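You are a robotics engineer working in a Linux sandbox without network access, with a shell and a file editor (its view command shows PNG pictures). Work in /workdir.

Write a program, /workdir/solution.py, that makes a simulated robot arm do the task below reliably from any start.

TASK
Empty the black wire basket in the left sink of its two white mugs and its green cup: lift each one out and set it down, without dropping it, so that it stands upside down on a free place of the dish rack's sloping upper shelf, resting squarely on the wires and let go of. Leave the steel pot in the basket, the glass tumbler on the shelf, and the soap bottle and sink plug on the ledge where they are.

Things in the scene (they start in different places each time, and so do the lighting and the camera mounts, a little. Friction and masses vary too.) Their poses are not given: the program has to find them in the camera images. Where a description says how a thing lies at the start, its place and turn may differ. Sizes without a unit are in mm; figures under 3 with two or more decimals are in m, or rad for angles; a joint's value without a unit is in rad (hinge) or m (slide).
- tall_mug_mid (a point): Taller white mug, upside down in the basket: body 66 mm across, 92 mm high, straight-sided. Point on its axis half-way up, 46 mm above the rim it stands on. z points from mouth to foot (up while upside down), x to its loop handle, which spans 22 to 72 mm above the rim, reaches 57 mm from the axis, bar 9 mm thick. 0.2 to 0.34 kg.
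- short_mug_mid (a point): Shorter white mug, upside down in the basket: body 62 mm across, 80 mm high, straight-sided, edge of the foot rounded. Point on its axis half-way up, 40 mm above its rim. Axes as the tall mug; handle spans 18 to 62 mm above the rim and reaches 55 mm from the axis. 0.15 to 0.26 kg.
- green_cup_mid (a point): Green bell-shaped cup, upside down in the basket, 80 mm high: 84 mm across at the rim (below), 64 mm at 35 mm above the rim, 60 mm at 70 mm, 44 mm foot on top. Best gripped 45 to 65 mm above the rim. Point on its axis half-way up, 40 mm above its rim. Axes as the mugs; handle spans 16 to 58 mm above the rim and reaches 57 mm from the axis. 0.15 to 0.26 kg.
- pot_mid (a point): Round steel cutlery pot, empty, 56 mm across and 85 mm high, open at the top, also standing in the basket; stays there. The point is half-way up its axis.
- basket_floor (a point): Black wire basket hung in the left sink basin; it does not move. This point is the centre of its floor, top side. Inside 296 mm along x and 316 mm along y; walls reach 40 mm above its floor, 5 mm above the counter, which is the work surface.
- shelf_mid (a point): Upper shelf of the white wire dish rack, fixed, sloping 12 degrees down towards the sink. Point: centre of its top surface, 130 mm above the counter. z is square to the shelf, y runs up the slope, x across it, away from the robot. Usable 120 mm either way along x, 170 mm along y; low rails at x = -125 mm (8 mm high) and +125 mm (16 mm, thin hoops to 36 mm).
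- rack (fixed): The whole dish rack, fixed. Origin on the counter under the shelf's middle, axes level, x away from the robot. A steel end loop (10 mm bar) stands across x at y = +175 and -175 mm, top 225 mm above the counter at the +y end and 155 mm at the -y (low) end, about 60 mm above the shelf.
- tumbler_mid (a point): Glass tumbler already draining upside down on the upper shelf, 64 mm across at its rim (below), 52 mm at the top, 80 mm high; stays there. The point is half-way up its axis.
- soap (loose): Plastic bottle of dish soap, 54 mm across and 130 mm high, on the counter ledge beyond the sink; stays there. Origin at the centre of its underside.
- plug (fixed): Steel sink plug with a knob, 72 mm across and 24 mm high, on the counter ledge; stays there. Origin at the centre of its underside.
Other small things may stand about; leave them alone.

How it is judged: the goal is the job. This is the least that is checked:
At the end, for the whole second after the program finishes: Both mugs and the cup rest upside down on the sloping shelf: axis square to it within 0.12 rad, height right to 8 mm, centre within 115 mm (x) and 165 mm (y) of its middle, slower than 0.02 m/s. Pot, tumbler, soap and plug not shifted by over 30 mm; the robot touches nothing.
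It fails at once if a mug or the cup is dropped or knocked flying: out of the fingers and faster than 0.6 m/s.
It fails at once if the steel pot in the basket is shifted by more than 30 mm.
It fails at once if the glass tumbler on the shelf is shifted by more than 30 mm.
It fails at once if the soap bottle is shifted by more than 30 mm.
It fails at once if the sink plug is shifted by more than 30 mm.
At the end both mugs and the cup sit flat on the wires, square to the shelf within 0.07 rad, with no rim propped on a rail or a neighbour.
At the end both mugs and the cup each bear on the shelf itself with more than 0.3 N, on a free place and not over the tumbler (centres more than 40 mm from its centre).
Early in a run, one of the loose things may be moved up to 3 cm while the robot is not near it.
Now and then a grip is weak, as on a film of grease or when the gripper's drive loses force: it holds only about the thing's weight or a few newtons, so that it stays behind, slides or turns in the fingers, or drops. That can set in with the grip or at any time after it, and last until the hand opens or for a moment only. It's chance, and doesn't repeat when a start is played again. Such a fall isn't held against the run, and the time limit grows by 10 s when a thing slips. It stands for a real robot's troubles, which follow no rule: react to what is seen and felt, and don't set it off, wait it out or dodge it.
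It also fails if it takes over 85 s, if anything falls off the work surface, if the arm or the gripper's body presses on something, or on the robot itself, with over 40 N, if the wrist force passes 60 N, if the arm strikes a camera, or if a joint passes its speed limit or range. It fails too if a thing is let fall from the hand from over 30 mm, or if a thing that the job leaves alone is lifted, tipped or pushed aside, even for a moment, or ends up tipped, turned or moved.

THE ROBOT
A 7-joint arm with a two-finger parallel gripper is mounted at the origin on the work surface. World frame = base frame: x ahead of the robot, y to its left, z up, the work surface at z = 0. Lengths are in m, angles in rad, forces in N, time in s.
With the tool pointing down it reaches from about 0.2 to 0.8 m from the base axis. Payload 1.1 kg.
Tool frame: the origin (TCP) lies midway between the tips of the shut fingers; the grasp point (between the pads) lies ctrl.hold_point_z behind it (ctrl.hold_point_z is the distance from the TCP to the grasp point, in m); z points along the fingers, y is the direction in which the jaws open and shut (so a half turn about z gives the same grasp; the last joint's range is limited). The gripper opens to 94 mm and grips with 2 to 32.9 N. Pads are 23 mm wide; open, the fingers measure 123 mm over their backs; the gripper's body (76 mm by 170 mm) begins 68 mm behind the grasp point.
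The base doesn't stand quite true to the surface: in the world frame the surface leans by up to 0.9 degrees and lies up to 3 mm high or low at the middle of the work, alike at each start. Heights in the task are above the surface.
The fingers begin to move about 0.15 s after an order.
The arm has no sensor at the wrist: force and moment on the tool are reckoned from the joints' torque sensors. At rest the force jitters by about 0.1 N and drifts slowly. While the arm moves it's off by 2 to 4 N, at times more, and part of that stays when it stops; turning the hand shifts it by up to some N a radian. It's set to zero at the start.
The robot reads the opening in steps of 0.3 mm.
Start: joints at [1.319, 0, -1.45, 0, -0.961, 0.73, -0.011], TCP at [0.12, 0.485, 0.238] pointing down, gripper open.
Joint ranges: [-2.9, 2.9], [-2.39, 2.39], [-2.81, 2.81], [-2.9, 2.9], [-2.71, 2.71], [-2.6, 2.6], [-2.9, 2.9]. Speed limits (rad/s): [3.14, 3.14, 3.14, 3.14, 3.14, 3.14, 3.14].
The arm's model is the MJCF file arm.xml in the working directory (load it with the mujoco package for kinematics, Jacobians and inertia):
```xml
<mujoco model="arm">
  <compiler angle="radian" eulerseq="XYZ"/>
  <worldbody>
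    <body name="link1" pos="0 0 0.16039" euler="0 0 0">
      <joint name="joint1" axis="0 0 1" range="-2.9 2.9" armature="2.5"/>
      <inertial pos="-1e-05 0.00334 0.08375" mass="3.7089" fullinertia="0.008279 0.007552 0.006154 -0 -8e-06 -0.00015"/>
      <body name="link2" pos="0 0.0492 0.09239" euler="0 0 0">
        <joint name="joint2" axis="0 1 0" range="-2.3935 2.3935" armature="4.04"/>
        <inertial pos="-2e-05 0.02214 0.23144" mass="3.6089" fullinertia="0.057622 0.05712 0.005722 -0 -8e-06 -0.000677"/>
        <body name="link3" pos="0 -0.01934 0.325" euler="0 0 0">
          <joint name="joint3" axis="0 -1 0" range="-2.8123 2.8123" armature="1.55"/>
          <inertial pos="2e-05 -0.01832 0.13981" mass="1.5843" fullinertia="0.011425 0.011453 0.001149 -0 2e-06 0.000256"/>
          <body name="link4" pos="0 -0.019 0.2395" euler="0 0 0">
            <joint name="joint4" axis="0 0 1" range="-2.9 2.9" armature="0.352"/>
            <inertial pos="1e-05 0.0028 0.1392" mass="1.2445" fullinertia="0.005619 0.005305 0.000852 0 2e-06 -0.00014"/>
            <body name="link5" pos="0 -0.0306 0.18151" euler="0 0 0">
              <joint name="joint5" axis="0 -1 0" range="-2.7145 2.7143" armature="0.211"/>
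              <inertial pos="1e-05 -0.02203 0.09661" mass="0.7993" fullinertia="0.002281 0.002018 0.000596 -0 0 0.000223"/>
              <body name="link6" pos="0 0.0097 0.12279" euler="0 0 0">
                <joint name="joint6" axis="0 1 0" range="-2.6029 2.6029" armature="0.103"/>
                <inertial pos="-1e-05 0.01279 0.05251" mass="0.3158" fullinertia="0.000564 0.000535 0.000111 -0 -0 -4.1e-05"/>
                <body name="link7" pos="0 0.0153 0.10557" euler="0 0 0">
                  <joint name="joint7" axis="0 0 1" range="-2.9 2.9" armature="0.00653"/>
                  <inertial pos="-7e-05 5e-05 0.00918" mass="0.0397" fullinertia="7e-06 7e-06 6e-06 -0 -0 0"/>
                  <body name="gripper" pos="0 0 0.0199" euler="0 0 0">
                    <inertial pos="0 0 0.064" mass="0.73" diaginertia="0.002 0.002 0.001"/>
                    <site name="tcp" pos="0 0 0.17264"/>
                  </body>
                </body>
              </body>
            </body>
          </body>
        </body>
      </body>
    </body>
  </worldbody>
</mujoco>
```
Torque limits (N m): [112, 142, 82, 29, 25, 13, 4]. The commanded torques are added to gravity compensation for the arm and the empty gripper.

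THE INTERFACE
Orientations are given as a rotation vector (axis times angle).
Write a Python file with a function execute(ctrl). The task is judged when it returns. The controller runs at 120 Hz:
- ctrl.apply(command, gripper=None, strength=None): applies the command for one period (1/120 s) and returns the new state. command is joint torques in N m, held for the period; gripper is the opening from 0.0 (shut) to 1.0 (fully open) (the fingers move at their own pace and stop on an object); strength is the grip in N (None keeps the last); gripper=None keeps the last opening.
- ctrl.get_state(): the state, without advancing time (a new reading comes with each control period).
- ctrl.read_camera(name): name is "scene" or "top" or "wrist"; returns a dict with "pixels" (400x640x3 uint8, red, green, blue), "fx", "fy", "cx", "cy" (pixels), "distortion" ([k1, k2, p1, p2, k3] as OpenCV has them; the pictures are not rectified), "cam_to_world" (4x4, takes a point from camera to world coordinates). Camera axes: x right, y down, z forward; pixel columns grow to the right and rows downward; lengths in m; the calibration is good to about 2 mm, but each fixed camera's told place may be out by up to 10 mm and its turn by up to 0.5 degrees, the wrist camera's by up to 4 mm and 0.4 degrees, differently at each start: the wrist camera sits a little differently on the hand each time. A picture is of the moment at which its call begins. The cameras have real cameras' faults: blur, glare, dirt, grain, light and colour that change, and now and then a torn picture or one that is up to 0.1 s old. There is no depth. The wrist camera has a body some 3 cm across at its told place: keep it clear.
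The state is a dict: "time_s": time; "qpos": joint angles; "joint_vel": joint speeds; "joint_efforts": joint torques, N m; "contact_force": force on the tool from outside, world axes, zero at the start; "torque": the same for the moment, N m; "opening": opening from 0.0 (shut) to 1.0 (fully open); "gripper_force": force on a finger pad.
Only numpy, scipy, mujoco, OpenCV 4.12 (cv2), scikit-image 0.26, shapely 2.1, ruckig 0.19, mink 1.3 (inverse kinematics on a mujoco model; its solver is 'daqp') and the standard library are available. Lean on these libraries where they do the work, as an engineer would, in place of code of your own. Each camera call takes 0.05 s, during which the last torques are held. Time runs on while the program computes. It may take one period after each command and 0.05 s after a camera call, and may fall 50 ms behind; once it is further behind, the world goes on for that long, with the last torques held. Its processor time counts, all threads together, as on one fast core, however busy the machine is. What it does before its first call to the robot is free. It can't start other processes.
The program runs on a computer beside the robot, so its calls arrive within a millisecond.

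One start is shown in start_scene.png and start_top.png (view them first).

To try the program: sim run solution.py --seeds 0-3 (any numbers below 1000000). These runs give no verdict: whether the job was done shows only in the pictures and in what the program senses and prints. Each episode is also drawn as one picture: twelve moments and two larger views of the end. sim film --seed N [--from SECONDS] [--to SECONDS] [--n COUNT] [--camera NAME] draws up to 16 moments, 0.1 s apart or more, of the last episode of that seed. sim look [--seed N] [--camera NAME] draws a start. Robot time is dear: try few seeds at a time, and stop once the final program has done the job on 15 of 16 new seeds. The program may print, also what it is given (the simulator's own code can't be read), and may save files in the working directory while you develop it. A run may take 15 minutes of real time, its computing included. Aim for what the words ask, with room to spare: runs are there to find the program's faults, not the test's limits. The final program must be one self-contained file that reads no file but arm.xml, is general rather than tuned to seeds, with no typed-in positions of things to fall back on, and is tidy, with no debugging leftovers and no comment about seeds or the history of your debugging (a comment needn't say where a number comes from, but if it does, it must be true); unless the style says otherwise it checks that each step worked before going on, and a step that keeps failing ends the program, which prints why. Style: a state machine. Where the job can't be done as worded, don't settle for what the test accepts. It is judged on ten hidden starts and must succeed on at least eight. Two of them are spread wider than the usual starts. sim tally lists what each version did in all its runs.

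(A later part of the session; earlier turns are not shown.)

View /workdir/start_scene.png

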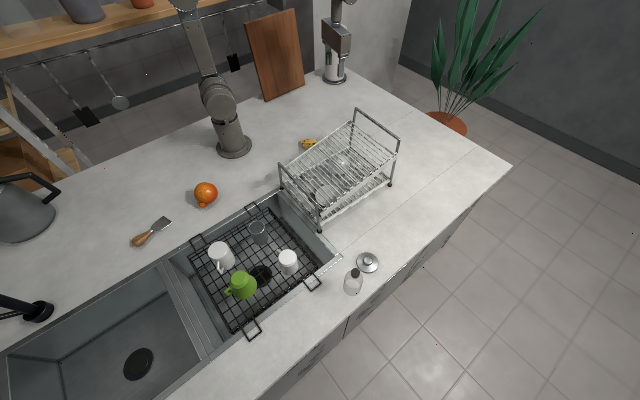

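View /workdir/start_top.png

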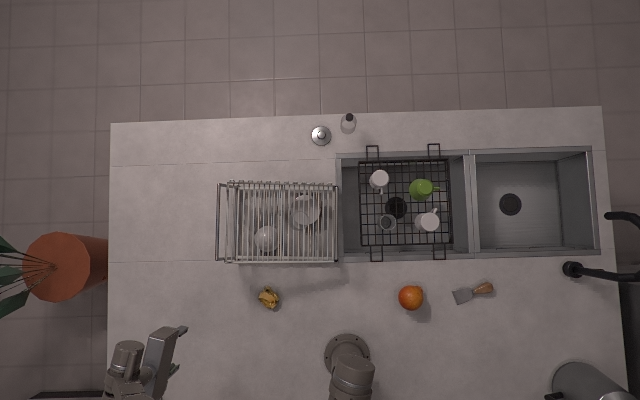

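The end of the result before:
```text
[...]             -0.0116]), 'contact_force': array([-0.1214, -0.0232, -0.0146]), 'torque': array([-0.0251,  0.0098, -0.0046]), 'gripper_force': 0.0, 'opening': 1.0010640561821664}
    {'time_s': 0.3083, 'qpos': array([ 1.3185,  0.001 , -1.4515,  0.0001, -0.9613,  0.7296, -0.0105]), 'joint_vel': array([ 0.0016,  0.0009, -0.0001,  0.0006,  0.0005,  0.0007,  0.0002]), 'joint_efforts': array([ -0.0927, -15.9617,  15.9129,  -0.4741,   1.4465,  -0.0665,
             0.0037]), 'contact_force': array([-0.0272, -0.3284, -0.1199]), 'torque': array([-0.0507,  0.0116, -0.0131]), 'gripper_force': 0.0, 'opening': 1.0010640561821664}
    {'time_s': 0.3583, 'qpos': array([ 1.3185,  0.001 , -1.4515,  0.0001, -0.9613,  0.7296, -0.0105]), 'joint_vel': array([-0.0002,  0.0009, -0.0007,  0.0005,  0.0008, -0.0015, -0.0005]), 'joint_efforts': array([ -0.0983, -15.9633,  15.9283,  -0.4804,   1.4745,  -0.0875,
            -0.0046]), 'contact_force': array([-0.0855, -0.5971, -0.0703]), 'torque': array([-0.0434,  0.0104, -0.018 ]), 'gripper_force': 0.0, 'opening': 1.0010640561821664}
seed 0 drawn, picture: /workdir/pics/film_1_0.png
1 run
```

```bash
cd /workdir; sim look --seed 2 --camera wrist; sim look --seed 3 --camera wrist;sim look --seed 3 --camera top; python3 -c "
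import cv2,numpy as np
a=cv2.imread('pics/look_5.png');b=cv2.imread('pics/look_6.png');c=cv2.imread('pics/look_7.png');d=cv2.imread('start_scene.png')
d=cv2.resize(d[0:125,230:430],(640,400),interpolation=cv2.INTER_CUBIC)
cv2.imwrite('data/v.png',np.vstack([np.hstack([a,b]),np.hstack([c,d])]))"
```

View /workdir/data/v.png

View /workdir/pics/film_1_0.png

```text
picture: /workdir/pics/look_5.png
picture: /workdir/pics/look_6.png
picture: /workdir/pics/look_7.png
```

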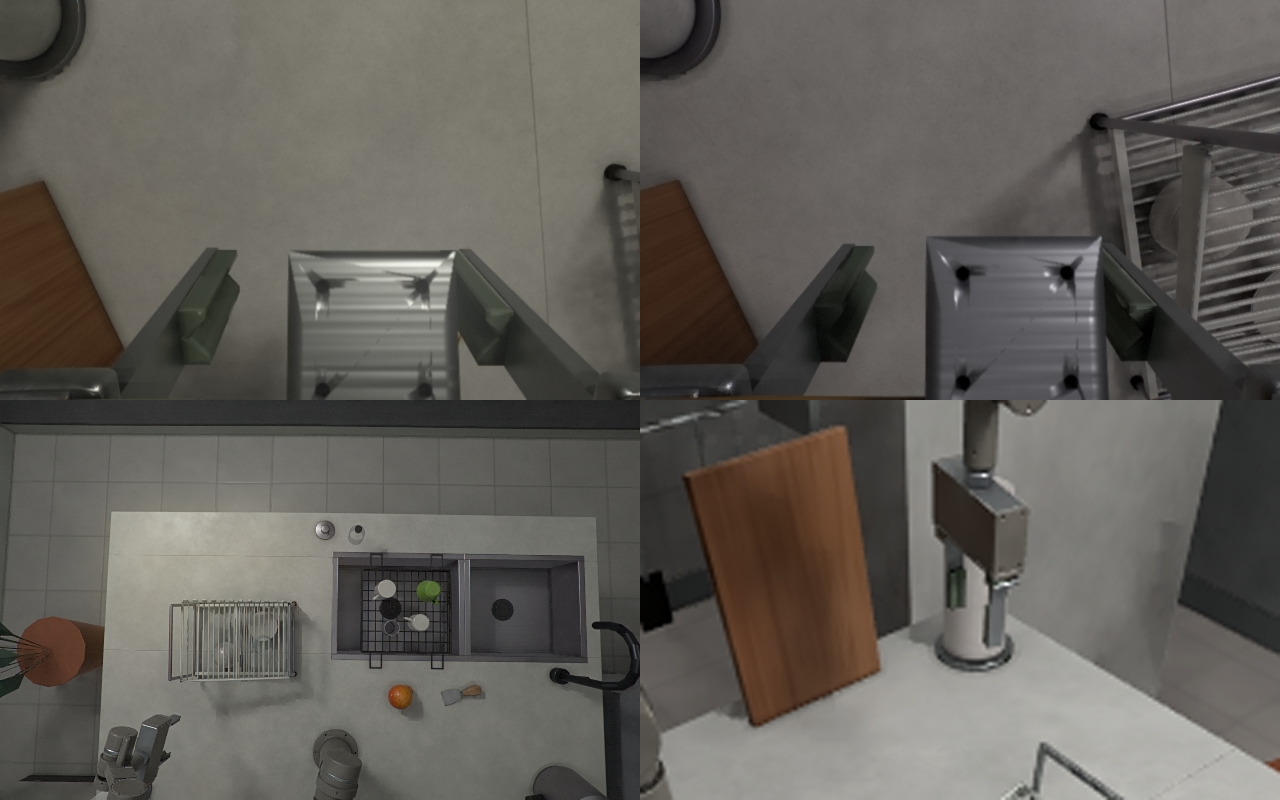

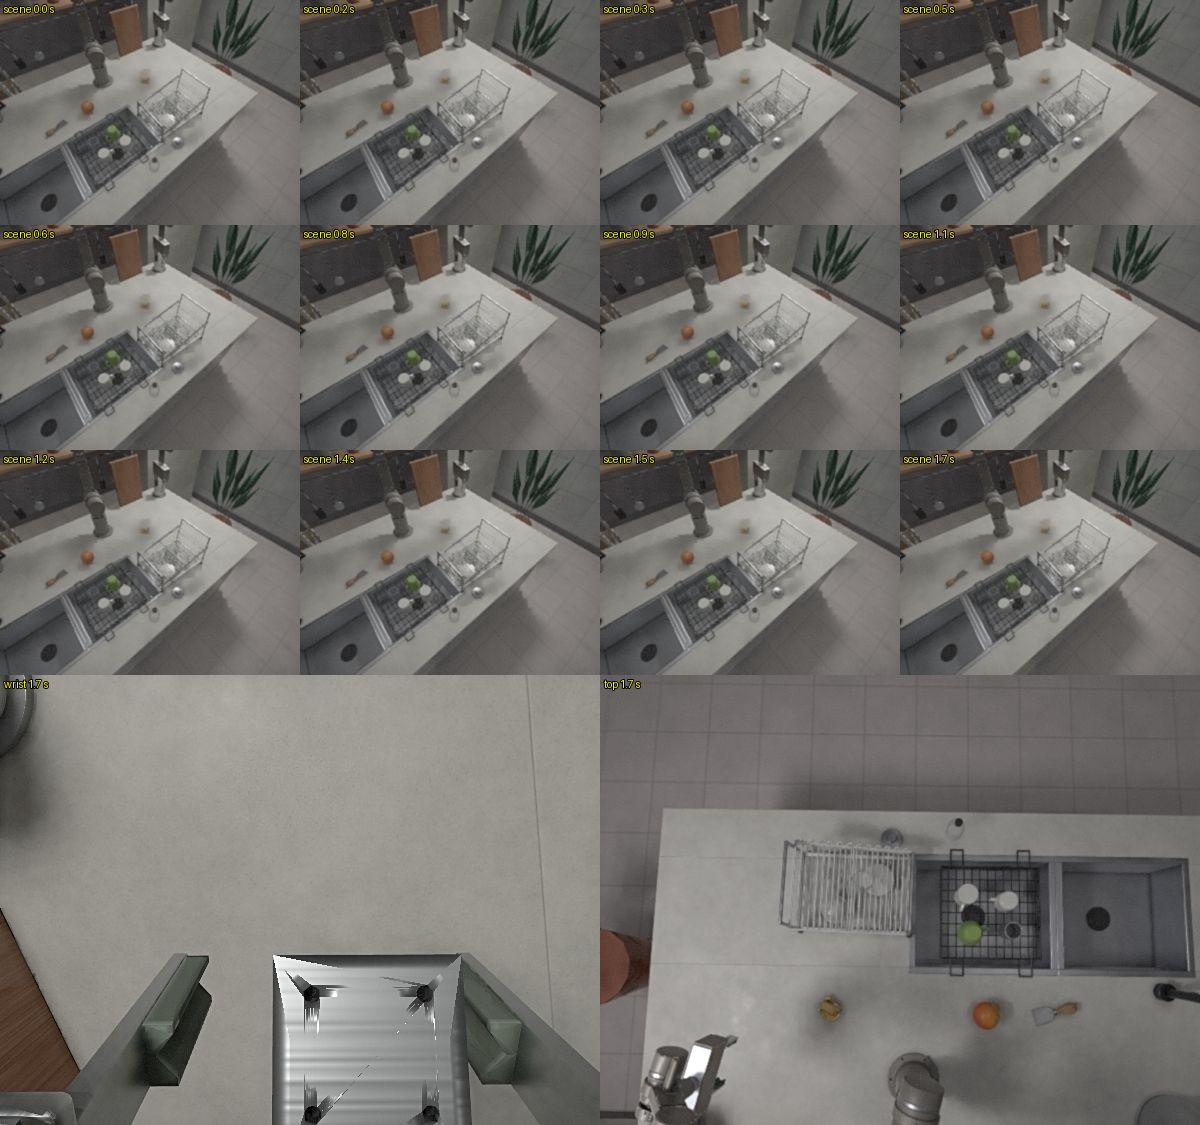

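```bash
cd /workdir; cat > dev/collect.py <<'E'
import numpy as np, pickle, mujoco, mink, time, os, cv2
from ruckig import Ruckig, InputParameter, Trajectory
from scipy.spatial.transform import Rotation as Rot
DT=1/120
def down(yaw): 
    return Rot.from_euler('z',yaw).as_matrix()@np.diag([-1.,1,-1])
class Arm:
    def __init__(s,ctrl):
        s.ctrl=ctrl; s.m=mujoco.MjModel.from_xml_path('arm.xml'); s.d=mujoco.MjData(s.m)
        s.cfg=mink.Configuration(s.m)
        s.task=mink.FrameTask('tcp','site',1.0,0.3,lm_damping=1e-3)
        s.post=mink.PostureTask(s.m,cost=1e-3)
        s.lim=[mink.ConfigurationLimit(s.m,min_distance_from_limits=0.08)]
        s.st=ctrl.get_state(); s.q=s.st['qpos'].copy(); s.I=np.zeros(7); s.log=[]
    def ik(s,p,R,yaw):
        az=np.arctan2(p[1],p[0]); r=np.hypot(p[0],p[1])
        q0=np.array([az,(r-.5)*1.5,-1.45+(r-.5)*1.5,0,-.96,.73,(az-yaw+np.pi)%(2*np.pi)-np.pi])
        s.cfg.update(q0); s.post.set_target(q0)
        s.task.set_target(mink.SE3.from_rotation_and_translation(mink.SO3.from_matrix(R),np.array(p)))
        for i in range(30):
            v=mink.solve_ik(s.cfg,[s.task,s.post],1.0,'daqp',1e-6,limits=s.lim); s.cfg.integrate_inplace(v,1.0)
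            if np.linalg.norm(s.task.compute_error(s.cfg))<1e-4: break
        print(i,s.cfg.q.round(2))
        return s.cfg.q.copy()
    def tick(s,q,v=np.zeros(7),a=np.zeros(7)):
        d=s.d; d.qpos[:]=s.st['qpos']; d.qvel[:]=v; mujoco.mj_forward(s.m,d)
        b=d.qfrc_bias.copy(); d.qvel[:]=0; mujoco.mj_forward(s.m,d); b-=d.qfrc_bias
        e=q-s.st['qpos']; ed=v-s.st['joint_vel']; w=22
        t=np.zeros(7); mujoco.mj_mulM(s.m,d,t,a+w*w*e+2*.9*w*ed)
        ti=np.zeros(7); mujoco.mj_mulM(s.m,d,ti,w*w*e); s.I+=ti*4*DT
        tau=t+b+s.I
        s.log.append(np.r_[s.st['time_s'],q,s.st['qpos'],v,s.st['joint_vel'],tau,s.st['contact_force'],s.st['torque'],s.I,s.st['joint_efforts']])
        s.st=s.ctrl.apply(tau); s.q=q
    def move(s,q):
        i=InputParameter(7); i.current_position=s.q; i.target_position=q; i.max_velocity=[1.2]*6+[2.2]; i.max_acceleration=[3]*6+[7]; i.max_jerk=[15]*6+[40]
        tr=Trajectory(7); Ruckig(7).calculate(i,tr)
        for t in np.arange(0,tr.duration+DT,DT):
            s.tick(*map(np.array,tr.at_time(min(t,tr.duration))))
        for k in range(30): s.tick(q)
    def shot(s,n):
        cs=[]
        for k in range(3):
            cs.append(s.ctrl.read_camera(n)); cs[-1]['q']=s.st['qpos'].copy(); s.st=s.ctrl.get_state(); s.tick(s.q)
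        return cs
def execute(ctrl):
    A=Arm(ctrl); out={}
    out['top']=A.shot('top'); out['scene']=A.shot('scene')
    V=[((.42,.36,.36),0),((.42,.22,.34),0),((.42,.08,.32),0),((.48,.12,.33),np.pi/2),((.48,.34,.36),-np.pi/2),((.49,-.25,.28),0),((.52,-.19,.26),-np.pi/2),((.52,-.29,.26),np.pi/2)]
    for k,(p,y) in enumerate(V):
        A.move(A.ik(p,down(y),y)); out['w%d'%k]=A.shot('wrist')
    t=A.st['time_s']; x=time.process_time()
    while time.process_time()-x<1: pass
    for k in range(30): A.tick(A.q)
    out['log']=np.array(A.log)
    n=len([f for f in os.listdir('data') if f.startswith('c') and f.endswith('pkl')])
    pickle.dump(out,open('data/c%d.pkl'%n,'wb')); print(n,t,A.st['time_s'])
E
sim run dev/collect.py --seeds 1
```

```text
seed 1: ran (17.51 s, 1.06 s of it while the program computed)
  peaks (forces smoothed over 0.04 s; joint_speed as a share of its limit): {'wrist_N': 1.64, 'joint_speed': 0.77}
  printed:
    2 [ 0.7   0.18 -1.02 -0.   -0.96  0.99  0.7 ]
    2 [ 0.47 -0.06 -1.3  -0.   -1.01  0.89  0.47]
    1 [ 0.18 -0.2  -1.46 -0.   -1.04  0.84  0.18]
    1 [ 0.23 -0.   -1.26 -0.   -1.    0.88 -1.34]
    2 [ 0.61  0.29 -0.9  -0.   -0.92  1.03  2.18]
    1 [-0.48  0.15 -1.22 -0.   -0.95  0.83 -0.48]
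    1 [-0.36  0.16 -1.25 -0.   -0.94  0.8   1.21]
    1 [-0.52  0.28 -1.11 -0.   -0.92  0.84 -2.09]
    0 14.9 16.2083
seed 1 drawn, picture: /workdir/pics/film_2_1.png
1 run
```

```bash
cd /workdir; cat > dev/show.py <<'E'
import pickle,sys,cv2,numpy as np
o=pickle.load(open(sys.argv[1],'rb'))
ims=[np.median([c['pixels'] for c in o[k]],0).astype(np.uint8)[...,::-1] for k in o if k!='log']
cv2.imwrite('data/v.png',np.vstack([np.hstack(ims[i:i+2]) for i in (0,2,4)]))
cv2.imwrite('data/v2.png',np.vstack([np.hstack(ims[i:i+2]) for i in (6,8)]))
E
python3 dev/show.py data/c0.pkl; python3 -c "
import pickle,numpy as np
np.set_printoptions(precision=2,suppress=True,linewidth=200)
L=pickle.load(open('data/c0.pkl','rb'))['log']
for r in list(L[:520:10])+list(L[-34::3]): print('%.2f'%r[0],(r[1:8]-r[8:15])*1e3,r[36:39],r[42:49])
"
```

View /workdir/data/v.png

View /workdir/data/v2.png

```text
0.05 [ 0.   -0.01  0.03 -0.   -0.   -0.   -0.02] [-0.04 -0.06 -0.08] [ 0. -0.  0. -0.  0. -0. -0.]
0.38 [-0.09  0.08  0.12 -0.01  0.08  0.08  0.24] [-0.08  0.05 -0.34] [-0.01  0.    0.01 -0.    0.   -0.    0.  ]
0.47 [-3.12  2.67  3.36 -0.1   0.48  3.93 10.58] [-0.91 -0.39  0.11] [-0.76  0.99  0.41 -0.04  0.03  0.02  0.01]
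0.55 [-5.24  3.79  6.17 -0.16  0.84 11.57 42.37] [-1.8  -0.58 -1.3 ] [-3.15  3.51  1.9  -0.18  0.09  0.16  0.04]
0.63 [-5.64  3.41  5.88 -0.13  1.19 12.32 60.09] [-0.98  1.65 -0.91] [-6.09  6.05  3.71 -0.35  0.16  0.37  0.11]
0.72 [-5.6   2.5   4.55 -0.14  1.5   9.82 59.25] [-3.3   1.02 -2.04] [-9.09  8.06  5.24 -0.52  0.24  0.56  0.18]
0.80 [-5.33  1.62  3.2  -0.13  1.83  6.85 47.75] [-2.18  0.83 -0.79] [-12.02   9.44   6.37  -0.69   0.33   0.7    0.25]
0.88 [-4.74  0.93  2.01 -0.1   2.18  4.43 33.13] [-1.86  2.17 -1.  ] [-14.73  10.26   7.16  -0.85   0.43   0.79   0.3 ]
0.97 [-3.64  0.51  1.17 -0.05  2.56  2.84 19.82] [-2.21  0.86  0.14] [-16.97  10.71   7.66  -0.97   0.54   0.84   0.33]
1.05 [-2.19  0.29  0.55  0.    2.94  1.92  9.63] [-1.64 -0.78 -0.59] [-18.51  10.95   7.94  -1.06   0.67   0.86   0.35]
1.13 [-0.53  0.16  0.18  0.05  3.3   1.46  2.84] [-1.07  0.71  0.67] [-19.2   11.09   8.09  -1.1    0.81   0.87   0.35]
1.22 [ 1.16  0.13 -0.23  0.03  3.64  1.23 -0.94] [-2.48  0.23  1.99] [-18.98  11.21   8.1   -1.08   0.96   0.88   0.35]
1.30 [ 2.67 -0.09 -0.68  0.02  3.56  0.82 -4.74] [-3.12  0.83  2.16] [-17.87  11.28   7.98  -1.02   1.12   0.88   0.35]
1.38 [  3.51  -0.31  -0.9   -0.02   1.99  -0.03 -13.25] [-3.37  0.68  1.32] [-16.14  11.13   7.76  -0.93   1.23   0.87   0.34]
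1.47 [  3.66  -0.23  -1.25  -0.07   0.99  -0.7  -22.3 ] [-4.07  0.7   0.94] [-14.15  11.02   7.43  -0.82   1.28   0.86   0.31]
1.55 [  3.62  -0.3   -1.26  -0.09   0.44  -0.99 -24.79] [-4.01  0.65  1.16] [-12.17  10.93   7.01  -0.72   1.3    0.84   0.28]
1.63 [  3.6   -0.32  -1.28  -0.09   0.26  -1.02 -24.81] [-4.1   0.98  1.19] [-10.18  10.77   6.61  -0.62   1.3    0.82   0.25]
1.72 [  3.63  -0.33  -1.29  -0.09   0.26  -1.01 -24.81] [-4.06  0.72  1.19] [-8.2  10.61  6.2  -0.52  1.3   0.8   0.22]
1.95 [  3.53  -0.41  -1.39  -0.09   0.16  -1.11 -25.05] [-4.11  0.74  1.09] [-6.23 10.44  5.78 -0.41  1.3   0.78  0.19]
2.03 [  0.4   -4.08  -5.15  -0.17  -3.3   -4.93 -35.2 ] [-4.09  1.92  0.32] [-5.02  9.06  5.   -0.36  1.22  0.76  0.16]
2.12 [ -2.59  -7.79 -11.07  -0.18 -10.04 -15.8  -61.89] [-3.7   1.41 -0.31] [-5.75  4.24  2.59 -0.4   0.84  0.64  0.1 ]
2.20 [ -3.57  -7.17 -10.85  -0.12 -13.88 -25.24 -78.74] [-3.44  1.31 -1.14] [-7.41 -1.17 -0.59 -0.49  0.23  0.32  0.01]
2.28 [ -3.52  -5.32  -8.42  -0.09 -11.53 -22.97 -72.19] [-4.3   2.38  0.21] [-9.27 -5.42 -3.38 -0.58 -0.35 -0.06 -0.08]
2.37 [ -2.87  -3.65  -5.7   -0.08  -7.85 -16.34 -55.8 ] [-3.27  1.67 -1.06] [-10.91  -8.38  -5.4   -0.66  -0.77  -0.37  -0.16]
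2.45 [ -1.97  -2.15  -3.48  -0.08  -4.75 -10.19 -37.67] [-3.37  2.13 -0.84] [-12.11 -10.29  -6.71  -0.72  -1.04  -0.58  -0.22]
2.53 [ -0.95  -0.95  -1.64  -0.03  -2.8   -5.8  -22.23] [-4.82  0.9  -1.14] [-12.82 -11.25  -7.46  -0.76  -1.19  -0.7   -0.25]
2.62 [  0.21  -0.13  -0.19  -0.03  -1.81  -2.95 -10.71] [-3.09  1.36 -1.08] [-12.98 -11.55  -7.72  -0.76  -1.28  -0.77  -0.27]
2.70 [ 1.37  0.27  0.83 -0.06 -1.09 -1.09  0.17] [-4.11  1.72 -0.69] [-12.55 -11.5   -7.59  -0.74  -1.33  -0.81  -0.28]
2.78 [ 1.95  0.52  1.24 -0.09 -0.51  0.08  9.76] [-4.14  2.49 -1.01] [-11.67 -11.28  -7.25  -0.71  -1.34  -0.81  -0.27]
2.87 [ 1.99  0.6   1.25 -0.09 -0.12  0.54 13.46] [-4.3   2.58 -0.97] [-10.67 -10.92  -6.87  -0.67  -1.33  -0.81  -0.25]
2.95 [ 2.    0.59  1.26 -0.09 -0.03  0.61 13.59] [-4.19  2.47 -1.13] [ -9.67 -10.55  -6.48  -0.62  -1.32  -0.81  -0.24]
3.13 [ 1.99  0.61  1.27 -0.11 -0.06  0.62 13.58] [-4.5   2.41 -0.76] [ -8.67 -10.18  -6.1   -0.58  -1.31  -0.8   -0.22]
3.27 [ 1.26  0.19  0.67 -0.1  -0.37 -0.05 11.63] [-4.41  2.52 -0.78] [-7.77 -9.92 -5.76 -0.55 -1.3  -0.79 -0.21]
3.35 [-0.63 -0.24 -0.44 -0.16 -0.01 -0.33 -1.16] [-4.98  3.06 -0.58] [ -7.69 -10.    -5.75  -0.55  -1.3   -0.8   -0.2 ]
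3.43 [ -2.01  -0.31  -0.91  -0.2    0.3   -0.33 -11.03] [-4.12  3.44  0.25] [ -8.4  -10.14  -5.97  -0.6   -1.31  -0.8   -0.21]
3.52 [ -3.    -0.44  -1.    -0.16   0.36  -0.27 -14.79] [-2.5   4.19 -0.94] [ -9.69 -10.33  -6.28  -0.67  -1.3   -0.81  -0.23]
3.60 [ -3.44  -0.42  -0.87  -0.1    0.28  -0.17 -14.18] [-2.3   1.69 -0.84] [-11.32 -10.58  -6.57  -0.76  -1.3   -0.81  -0.24]
3.68 [ -3.07  -0.29  -0.66  -0.05   0.23  -0.12 -11.43] [-3.41  2.11 -1.62] [-12.95 -10.78  -6.8   -0.84  -1.3   -0.81  -0.26]
3.77 [-1.98 -0.18 -0.38 -0.02  0.16 -0.08 -8.21] [-4.01  3.53 -2.45] [-14.19 -10.9   -6.95  -0.91  -1.31  -0.81  -0.27]
3.85 [-0.35 -0.06 -0.15 -0.01  0.04 -0.06 -5.3 ] [-3.49  1.28 -0.86] [-14.73 -10.96  -7.03  -0.93  -1.3   -0.81  -0.28]
3.93 [ 1.33  0.17  0.14 -0.05 -0.06 -0.05 -1.53] [-3.03  1.47  1.03] [-14.45 -10.9   -7.04  -0.92  -1.3   -0.81  -0.28]
4.02 [ 2.55  0.25  0.44 -0.09 -0.24  0.13  6.38] [-4.17  1.64  0.42] [-13.45 -10.75  -6.96  -0.87  -1.31  -0.81  -0.28]
4.10 [ 2.8   0.33  0.66 -0.09 -0.19  0.36 13.03] [-4.12  2.39 -0.46] [-12.11 -10.59  -6.79  -0.82  -1.31  -0.81  -0.27]
4.18 [ 2.82  0.43  0.69 -0.07 -0.09  0.4  14.42] [-3.86  2.22 -0.21] [-10.76 -10.35  -6.59  -0.76  -1.31  -0.8   -0.25]
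4.27 [ 2.81  0.41  0.7  -0.08 -0.07  0.41 14.4 ] [-4.02  2.26 -0.21] [ -9.4  -10.09  -6.38  -0.7   -1.3   -0.8   -0.23]
4.50 [ 2.8   0.42  0.7  -0.1  -0.08  0.4  14.4 ] [-3.91  2.35 -0.03] [-8.05 -9.83 -6.18 -0.65 -1.3  -0.79 -0.22]
4.58 [ 4.22  1.86  2.16 -0.1   1.2   1.67 10.57] [-3.97  2.34 -0.17] [-6.49 -9.24 -5.85 -0.58 -1.27 -0.78 -0.2 ]
4.67 [ 8.2   6.63  8.97 -0.09  4.42  4.75 -4.09] [-4.7   1.93 -0.55] [-3.37 -5.82 -4.21 -0.44 -1.05 -0.77 -0.2 ]
4.75 [  8.16   7.09  10.67  -0.07   7.56   7.92 -21.61] [-3.58  1.57  0.19] [ 0.68 -0.78 -1.1  -0.26 -0.62 -0.75 -0.22]
4.83 [  6.08   5.53   8.41  -0.1   10.41  11.03 -39.82] [-3.11  0.7   1.13] [ 4.08  3.59  1.82 -0.11 -0.09 -0.67 -0.25]
4.92 [  3.91   3.64   5.59  -0.1    9.66  14.16 -53.31] [-3.84 -0.45 -0.81] [ 6.43  6.66  3.94 -0.01  0.42 -0.51 -0.31]
5.00 [  2.24   2.23   3.37  -0.08   7.73  17.27 -56.31] [-3.4  -0.98 -0.19] [ 7.86  8.56  5.29  0.05  0.79 -0.26 -0.38]
14.72 [ 0.4  -0.   -0.17 -0.1   0.01 -0.11 54.39] [-0.18  2.22 -0.95] [-8.95 10.79  6.24 -1.55  1.28  0.79 -0.18]
14.89 [ 0.39  0.01 -0.18 -0.09  0.01 -0.1  54.42] [-0.07  2.34 -1.19] [-8.88 10.8   6.23 -1.55  1.28  0.79 -0.16]
15.97 [ 0.39  0.02 -0.19 -0.08  0.01 -0.1  54.4 ] [-0.14  2.33 -1.04] [-8.82 10.81  6.21 -1.55  1.28  0.79 -0.14]
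16.00 [ 0.39  0.02 -0.2  -0.08 -0.01 -0.11 54.38] [-0.24  2.2  -1.13] [-8.75 10.82  6.19 -1.55  1.28  0.79 -0.12]
16.02 [ 0.39  0.02 -0.18 -0.11 -0.01 -0.11 54.4 ] [-0.24  2.32 -0.96] [-8.69 10.83  6.17 -1.54  1.28  0.79 -0.1 ]
16.05 [ 0.4   0.01 -0.18 -0.08 -0.   -0.1  54.38] [-0.16  2.35 -0.98] [-8.62 10.84  6.15 -1.54  1.28  0.79 -0.08]
16.07 [ 0.38  0.   -0.16 -0.09 -0.02 -0.11 54.4 ] [-0.15  2.33 -1.04] [-8.56 10.84  6.13 -1.54  1.28  0.79 -0.06]
16.10 [ 0.4   0.02 -0.16 -0.08 -0.   -0.1  54.38] [-0.06  2.28 -0.89] [-8.5  10.85  6.11 -1.54  1.28  0.79 -0.04]
16.12 [ 0.39  0.01 -0.16 -0.08 -0.01 -0.11 54.38] [-0.3   2.34 -0.99] [-8.43 10.86  6.09 -1.54  1.28  0.79 -0.02]
16.15 [ 0.39  0.02 -0.17 -0.09 -0.   -0.12 54.41] [-0.03  2.35 -1.  ] [-8.37 10.87  6.07 -1.54  1.28  0.79 -0.  ]
16.18 [ 0.39  0.01 -0.16 -0.08 -0.03 -0.12 54.4 ] [-0.22  2.11 -1.02] [-8.31 10.88  6.06 -1.54  1.28  0.79  0.01]
16.20 [ 0.39  0.   -0.17 -0.08  0.01 -0.1  54.4 ] [-0.39  2.24 -1.09] [-8.24 10.89  6.04 -1.53  1.27  0.79  0.03]
```

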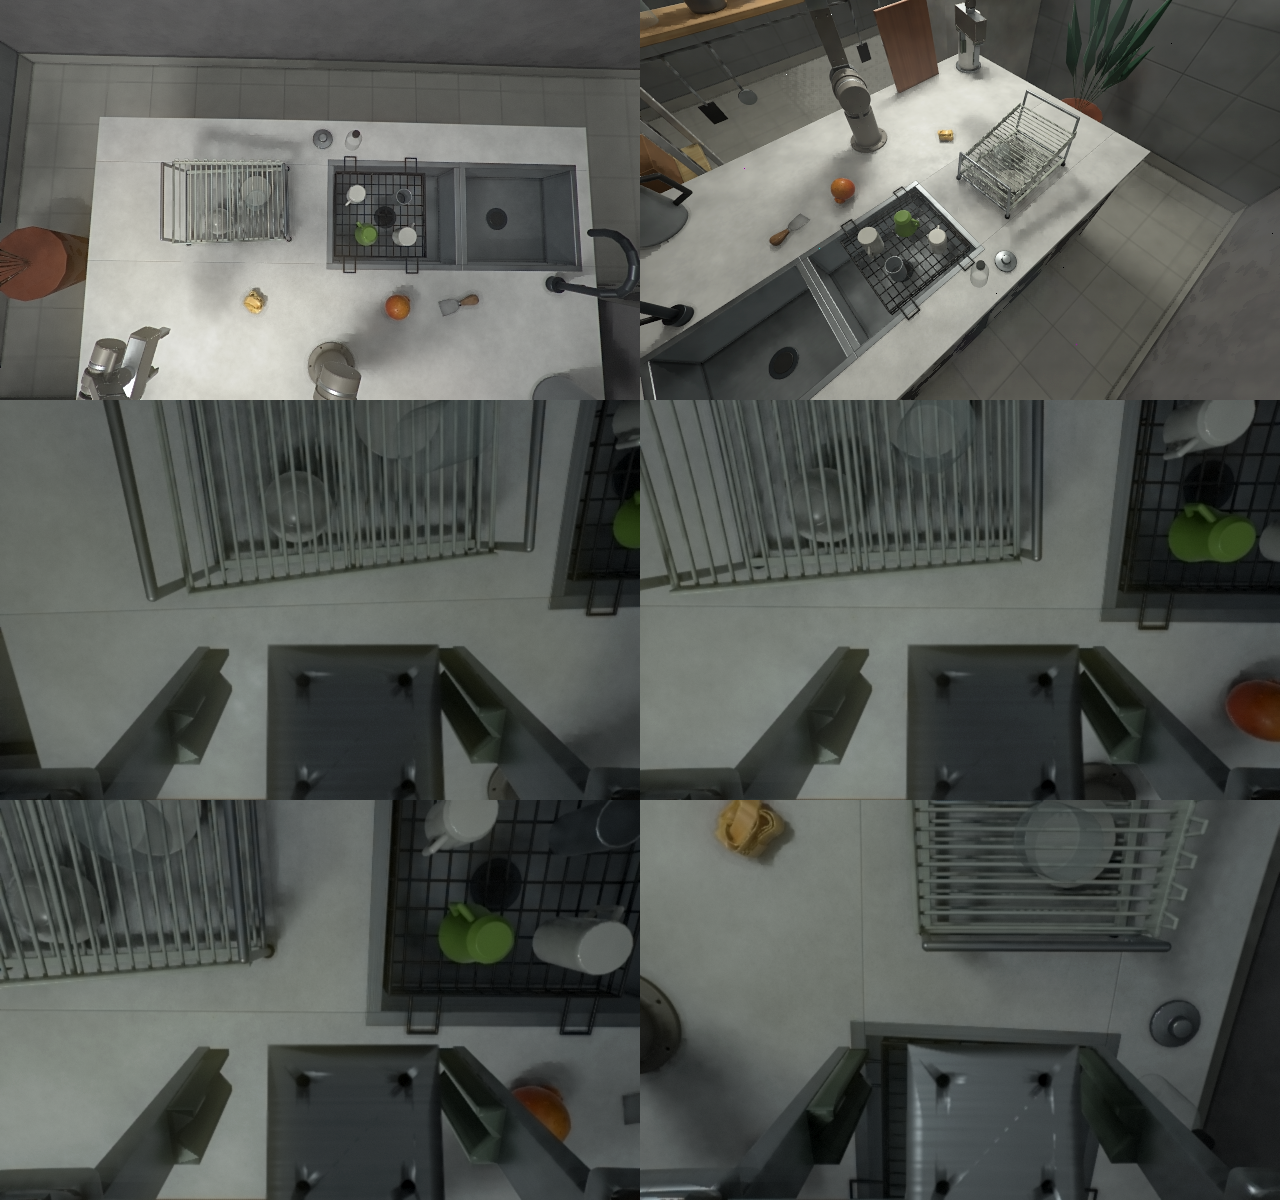

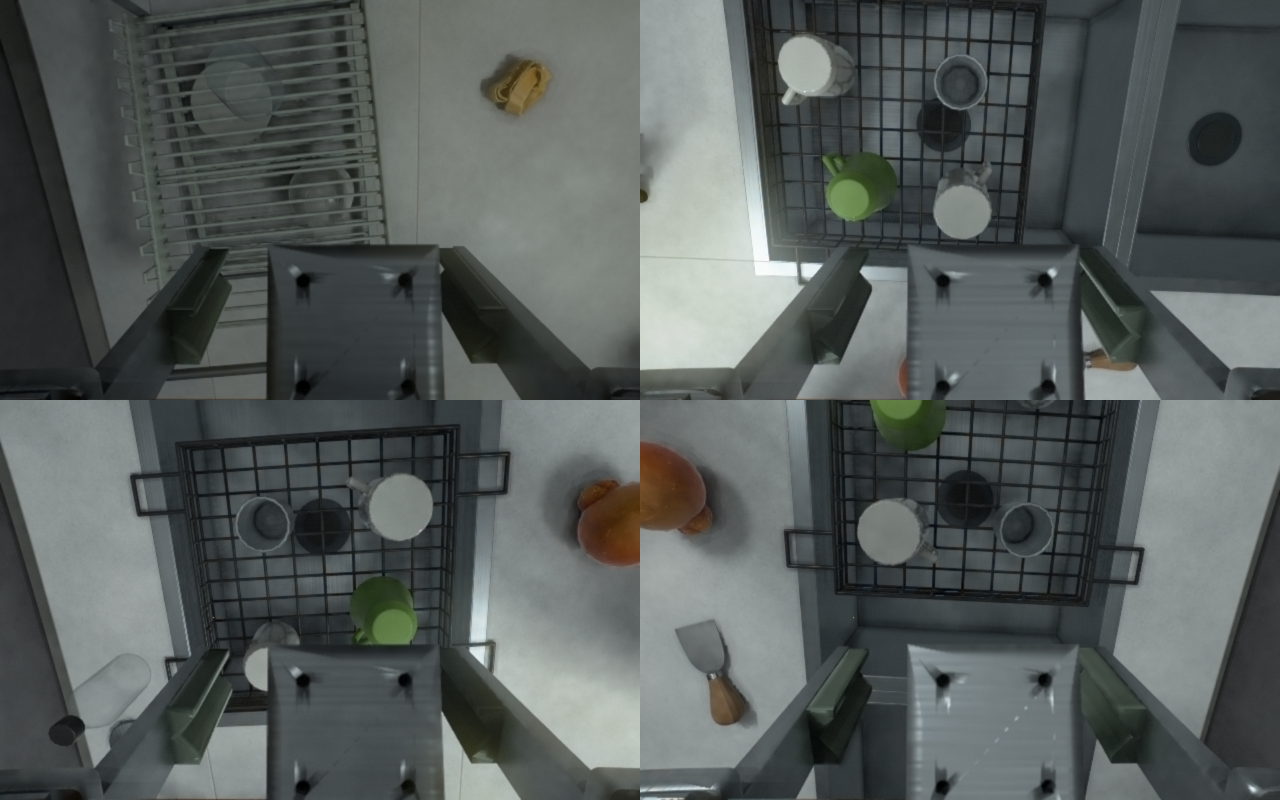

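```bash
cd /workdir; cat > dev/fric.py <<'E'
import pickle,numpy as np,mujoco
from scipy.signal import savgol_filter as sg
np.set_printoptions(precision=3,suppress=True,linewidth=200)
L=pickle.load(open('data/c0.pkl','rb'))['log'][:-35]
m=mujoco.MjModel.from_xml_path('arm.xml');d=mujoco.MjData(m)
q=L[:,8:15];v=L[:,22:29];tau=L[:,29:36];a=sg(v,9,2,deriv=1,delta=1/120,axis=0)
R=[];G=[];Ma=[]
for i in range(len(L)):
    d.qpos[:]=q[i];d.qvel[:]=0;mujoco.mj_forward(m,d);g=d.qfrc_bias.copy();d.qvel[:]=v[i];mujoco.mj_forward(m,d)
    t=np.zeros(7);mujoco.mj_mulM(m,d,t,a[i]);R.append(tau[i]-t-d.qfrc_bias+g);G.append(g);Ma.append(t)
R=np.array(R);G=np.array(G);Ma=np.array(Ma)
for j in range(7):
    k=abs(v[:,j])>.03
    if k.sum()<10: continue
    s=np.sign(v[k,j]);A=np.c_[s,v[k,j],np.ones(k.sum()),Ma[k,j],s*abs(G[k,j])]
    c=np.linalg.lstsq(A,R[k,j],rcond=None)[0];print(j,c,(A@c-R[k,j]).std(),np.linalg.lstsq(A[:,:3],R[k,j],rcond=None)[0])
    print('   ',[ (b,round(float(np.median((R[:,j]*np.sign(v[:,j]))[(abs(v[:,j])>b)&(abs(v[:,j])<2*b)])),2)) for b in (.01,.02,.04,.08,.16,.32,.64) if ((abs(v[:,j])>b)&(abs(v[:,j])<2*b)).any()])
mujoco.mj_forward(m,d); M=np.zeros((7,7)); 
for j in range(7): mujoco.mj_mulM(m,d,M[j],np.eye(7)[j])
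print(M)
E
python3 dev/fric.py; python3 -c "
import pickle,cv2,numpy as np
o=pickle.load(open('data/c0.pkl','rb'))
def f(k,x,y,w=210,h=150):
    im=np.mean([c['pixels'] for c in o[k]],0)[y:y+h,x:x+w,::-1]; lo,hi=np.percentile(im,[1,99.5]); return cv2.resize(np.clip((im-lo)/(hi-lo)*255,0,255).astype(np.uint8),(630,450),interpolation=cv2.INTER_CUBIC)
cv2.imwrite('data/v.png',np.vstack([np.hstack([f('w1',170,0),f('w3',320,0)]),np.hstack([f('w4',130,10),f('top',155,150,140,100)]),np.hstack([f('w0',300,0),f('scene',300,100,168,120)])]))
print([[abs(c['pixels'].astype(int)-o[k][0]['pixels']).mean().round(1) for c in o[k]] for k in o if k!='log'])
"
```

View /workdir/data/v.png

```text
0 [ 8.743 11.153 -0.055  0.016  0.   ] 0.1996097648264308 [ 8.743 11.153 -0.055]
    [(0.01, 9.07), (0.02, 9.2), (0.04, 9.39), (0.08, 9.8), (0.16, 10.98), (0.32, 13.93), (0.64, 19.02)]
1 [ 9.388  4.226 -0.011  0.024  0.053] 0.3402691183733182 [10.463  3.399 -0.011]
    [(0.01, 10.44), (0.02, 10.5), (0.04, 10.73), (0.08, 10.96), (0.16, 11.1), (0.32, 12.24)]
2 [ 6.122  3.353 -0.003  0.019  0.005] 0.14304115319115474 [ 6.206  3.352 -0.002]
    [(0.01, 6.32), (0.02, 6.28), (0.04, 6.45), (0.08, 6.53), (0.16, 6.92), (0.32, 8.16), (0.64, 8.43)]
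4 [ 1.191  0.707  0.002 -0.053  0.058] 0.014816913900839626 [1.282 0.777 0.003]
    [(0.01, 1.29), (0.02, 1.31), (0.04, 1.32), (0.08, 1.37)]
5 [ 0.79   0.336 -0.     0.048 -0.399] 0.009645961152251517 [ 0.791  0.315 -0.001]
    [(0.01, 0.8), (0.02, 0.8), (0.04, 0.81), (0.08, 0.83), (0.16, 0.86), (0.32, 0.9)]
6 [  0.208   0.19    0.      0.372 688.046] 0.0023799692287479975 [0.208 0.19  0.   ]
    [(0.01, 0.2), (0.02, 0.21), (0.04, 0.22), (0.08, 0.23), (0.16, 0.25), (0.32, 0.3), (0.64, 0.38)]
[[ 3.569 -0.061  0.001  0.193  0.001  0.001 -0.001]
 [-0.061  5.785 -0.862  0.029 -0.044 -0.019  0.   ]
 [ 0.001 -0.862  2.276 -0.022  0.124 -0.031  0.   ]
 [ 0.193  0.029 -0.022  0.432 -0.003 -0.    -0.   ]
 [ 0.001 -0.044  0.124 -0.003  0.293 -0.043  0.   ]
 [ 0.001 -0.019 -0.031 -0.    -0.043  0.133 -0.   ]
 [-0.001  0.     0.    -0.     0.    -0.     0.008]]
[[np.float64(0.0), np.float64(30.2), np.float64(21.5)], [np.float64(0.0), np.float64(4.1), np.float64(5.3)], [np.float64(0.0), np.float64(10.1), np.float64(7.0)], [np.float64(0.0), np.float64(3.4), np.float64(6.9)], [np.float64(0.0), np.float64(1.7), np.float64(2.6)], [np.float64(0.0), np.float64(8.1), np.float64(1.6)], [np.float64(0.0), np.float64(1.0), np.float64(1.0)], [np.float64(0.0), np.float64(9.3), np.float64(1.1)], [np.float64(0.0), np.float64(3.7), np.float64(2.0)], [np.float64(0.0), np.float64(12.5), np.float64(1.1)]]
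```

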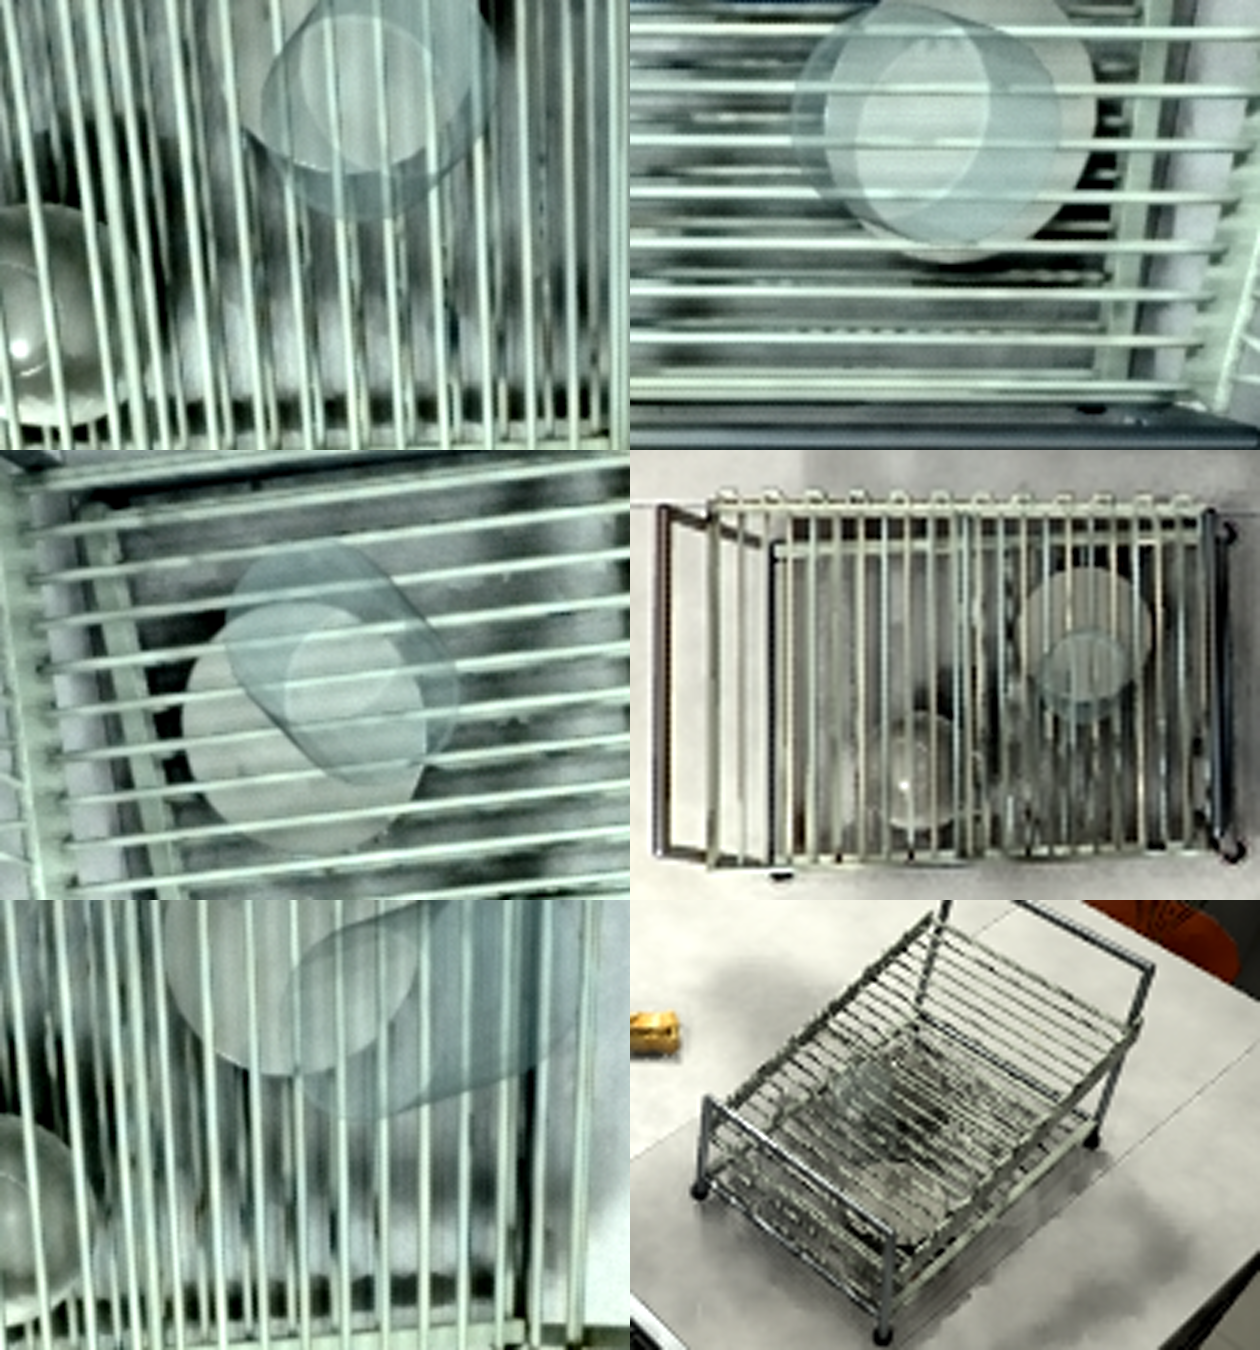

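```bash
cd /workdir; cat > dev/cam.py <<'E'
import numpy as np,cv2,pickle
class View:
    def __init__(s,cs):
        c=cs[-1]; s.c=c; ims=np.array([x['pixels'] for x in cs],np.float32); ims*= (100/ims.mean((1,2,3)))[:,None,None,None]
        s.im=np.median(ims,0); s.T=np.array(c['cam_to_world'])
    def project(s,P):
        c=s.c; p=(P-s.T[:3,3])@s.T[:3,:3]; x=p[...,0]/p[...,2]; y=p[...,1]/p[...,2]; k1,k2,p1,p2,k3=c['distortion']; r=np.minimum(x*x+y*y,1.6); f=1+r*(k1+r*(k2+r*k3))
        return np.stack([c['fx']*(x*f+2*p1*x*y+p2*(r+2*x*x))+c['cx'],c['fy']*(y*f+p1*(r+2*y*y)+2*p2*x*y)+c['cy']],-1).astype(np.float32)
    def ray(s,u):
        c=s.c;K=np.array([[c['fx'],0,c['cx']],[0,c['fy'],c['cy']],[0,0,1]]); x=cv2.undistortPoints(np.array([[u]],float),K,c['distortion'])[0,0]; d=s.T[:3,:3]@np.r_[x,1]; return d/np.linalg.norm(d)
    def at(s,u,z): d=s.ray(u); return s.T[:3,3]+d*(z-s.T[2,3])/d[2]
def load(n):
    o=pickle.load(open('data/c%d.pkl'%n,'rb')); return {k:View(v) for k,v in o.items() if k!='log'}
def tri(*obs):
    A=0;b=0
    for v,u in obs: d=v.ray(u);M=np.eye(3)-np.outer(d,d);A=A+M;b=b+M@v.T[:3,3]
    return np.linalg.solve(A,b)
E
cat > dev/t1.py <<'E'
from cam import *
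np.set_printoptions(precision=4,suppress=True)
V=load(0)
print('lowbar near',tri((V['w0'],(530,148)),(V['w1'],(396,157)),(V['w2'],(245,160)),(V['w3'],(287,146))))
print(V['w3'].at((287,146),.15),V['w3'].at((527,147),.15),V['w0'].at((152,198),.22))
a=V['w3'].at((287,146),.15);b=V['w3'].at((527,147),.15);yaw=np.arctan2(*(b-a)[1::-1]);print(yaw)
R=np.array([[np.cos(yaw),-np.sin(yaw),0],[np.sin(yaw),np.cos(yaw),0],[0,0,1]]);c=(a+b)/2+R@[0,.175,-.15];print(c)
x,y=np.meshgrid(np.arange(.2,-.2,-.001),np.arange(.24,-.24,-.001),indexing='ij')
P=np.stack([x,y,.13+y*np.tan(np.radians(12))],-1)@R.T+c
o=[]
for k in ['top','w0','w1','w3','w4','scene']:
    u=V[k].project(P);im=cv2.remap(V[k].im,u,None,cv2.INTER_CUBIC)[...,::-1]*1.3
    im=np.clip(im,0,255).astype(np.uint8).copy();cv2.rectangle(im,(240-170,75),(240+170,325),(0,0,255));o.append(im)
cv2.imwrite('data/v.png',np.vstack([np.hstack(o[:3]),np.hstack(o[3:])]))
print('tall',tri((V['w5'],(322,211)),(V['w6'],(402,107)),(V['w7'],(250,132)),(V['w2'],(604,147))))
print('pot',tri((V['w5'],(320,82)),(V['w6'],(262,124)),(V['w7'],(386,130))))
print('cup',tri((V['w5'],(210,198)),(V['w6'],(391,226)),(V['w2'],(492,141))))
print('bask',[V['w6'].at(u,.005) for u in [(177,44),(459,27),(132,75),(137,114),(509,53),(508,93)]],[V['w5'].at(u,.005) for u in [(404,3),(125,246),(382,246)]])
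x,y=np.meshgrid(np.arange(.77,.29,-.001),np.arange(.05,-.43,-.001),indexing='ij')
P=np.stack([x,y,x*0+.005],-1);o=[]
for k in ['top','w5','w6']:
    u=V[k].project(P);im=cv2.remap(V[k].im,u,None,cv2.INTER_CUBIC)[...,::-1]*1.3;o.append(np.clip(im,0,255).astype(np.uint8))
cv2.imwrite('data/v2.png',np.hstack(o))
E
python3 dev/t1.py
```

View /workdir/data/v.png

View /workdir/data/v2.png

```text
lowbar near [0.4406 0.1527 0.155 ]
[0.4404 0.1488 0.15  ] [0.6645 0.161  0.15  ] [0.418 0.51  0.22 ]
0.05433189133336843
[0.5429 0.3297 0.    ]
tall [ 0.4422 -0.2508  0.052 ]
pot [ 0.5774 -0.2421  0.0605]
cup [ 0.4485 -0.1217  0.0391]
bask [array([ 0.672 , -0.3281,  0.005 ]), array([ 0.3737, -0.3273,  0.005 ]), array([ 0.7263, -0.3003,  0.005 ]), array([ 0.7288, -0.259 ,  0.005 ]), array([ 0.3188, -0.2989,  0.005 ]), array([ 0.3164, -0.2576,  0.005 ])] [array([ 0.666 , -0.3264,  0.005 ]), array([0.3653, 0.0039, 0.005 ]), array([ 0.3828, -0.3296,  0.005 ])]
```

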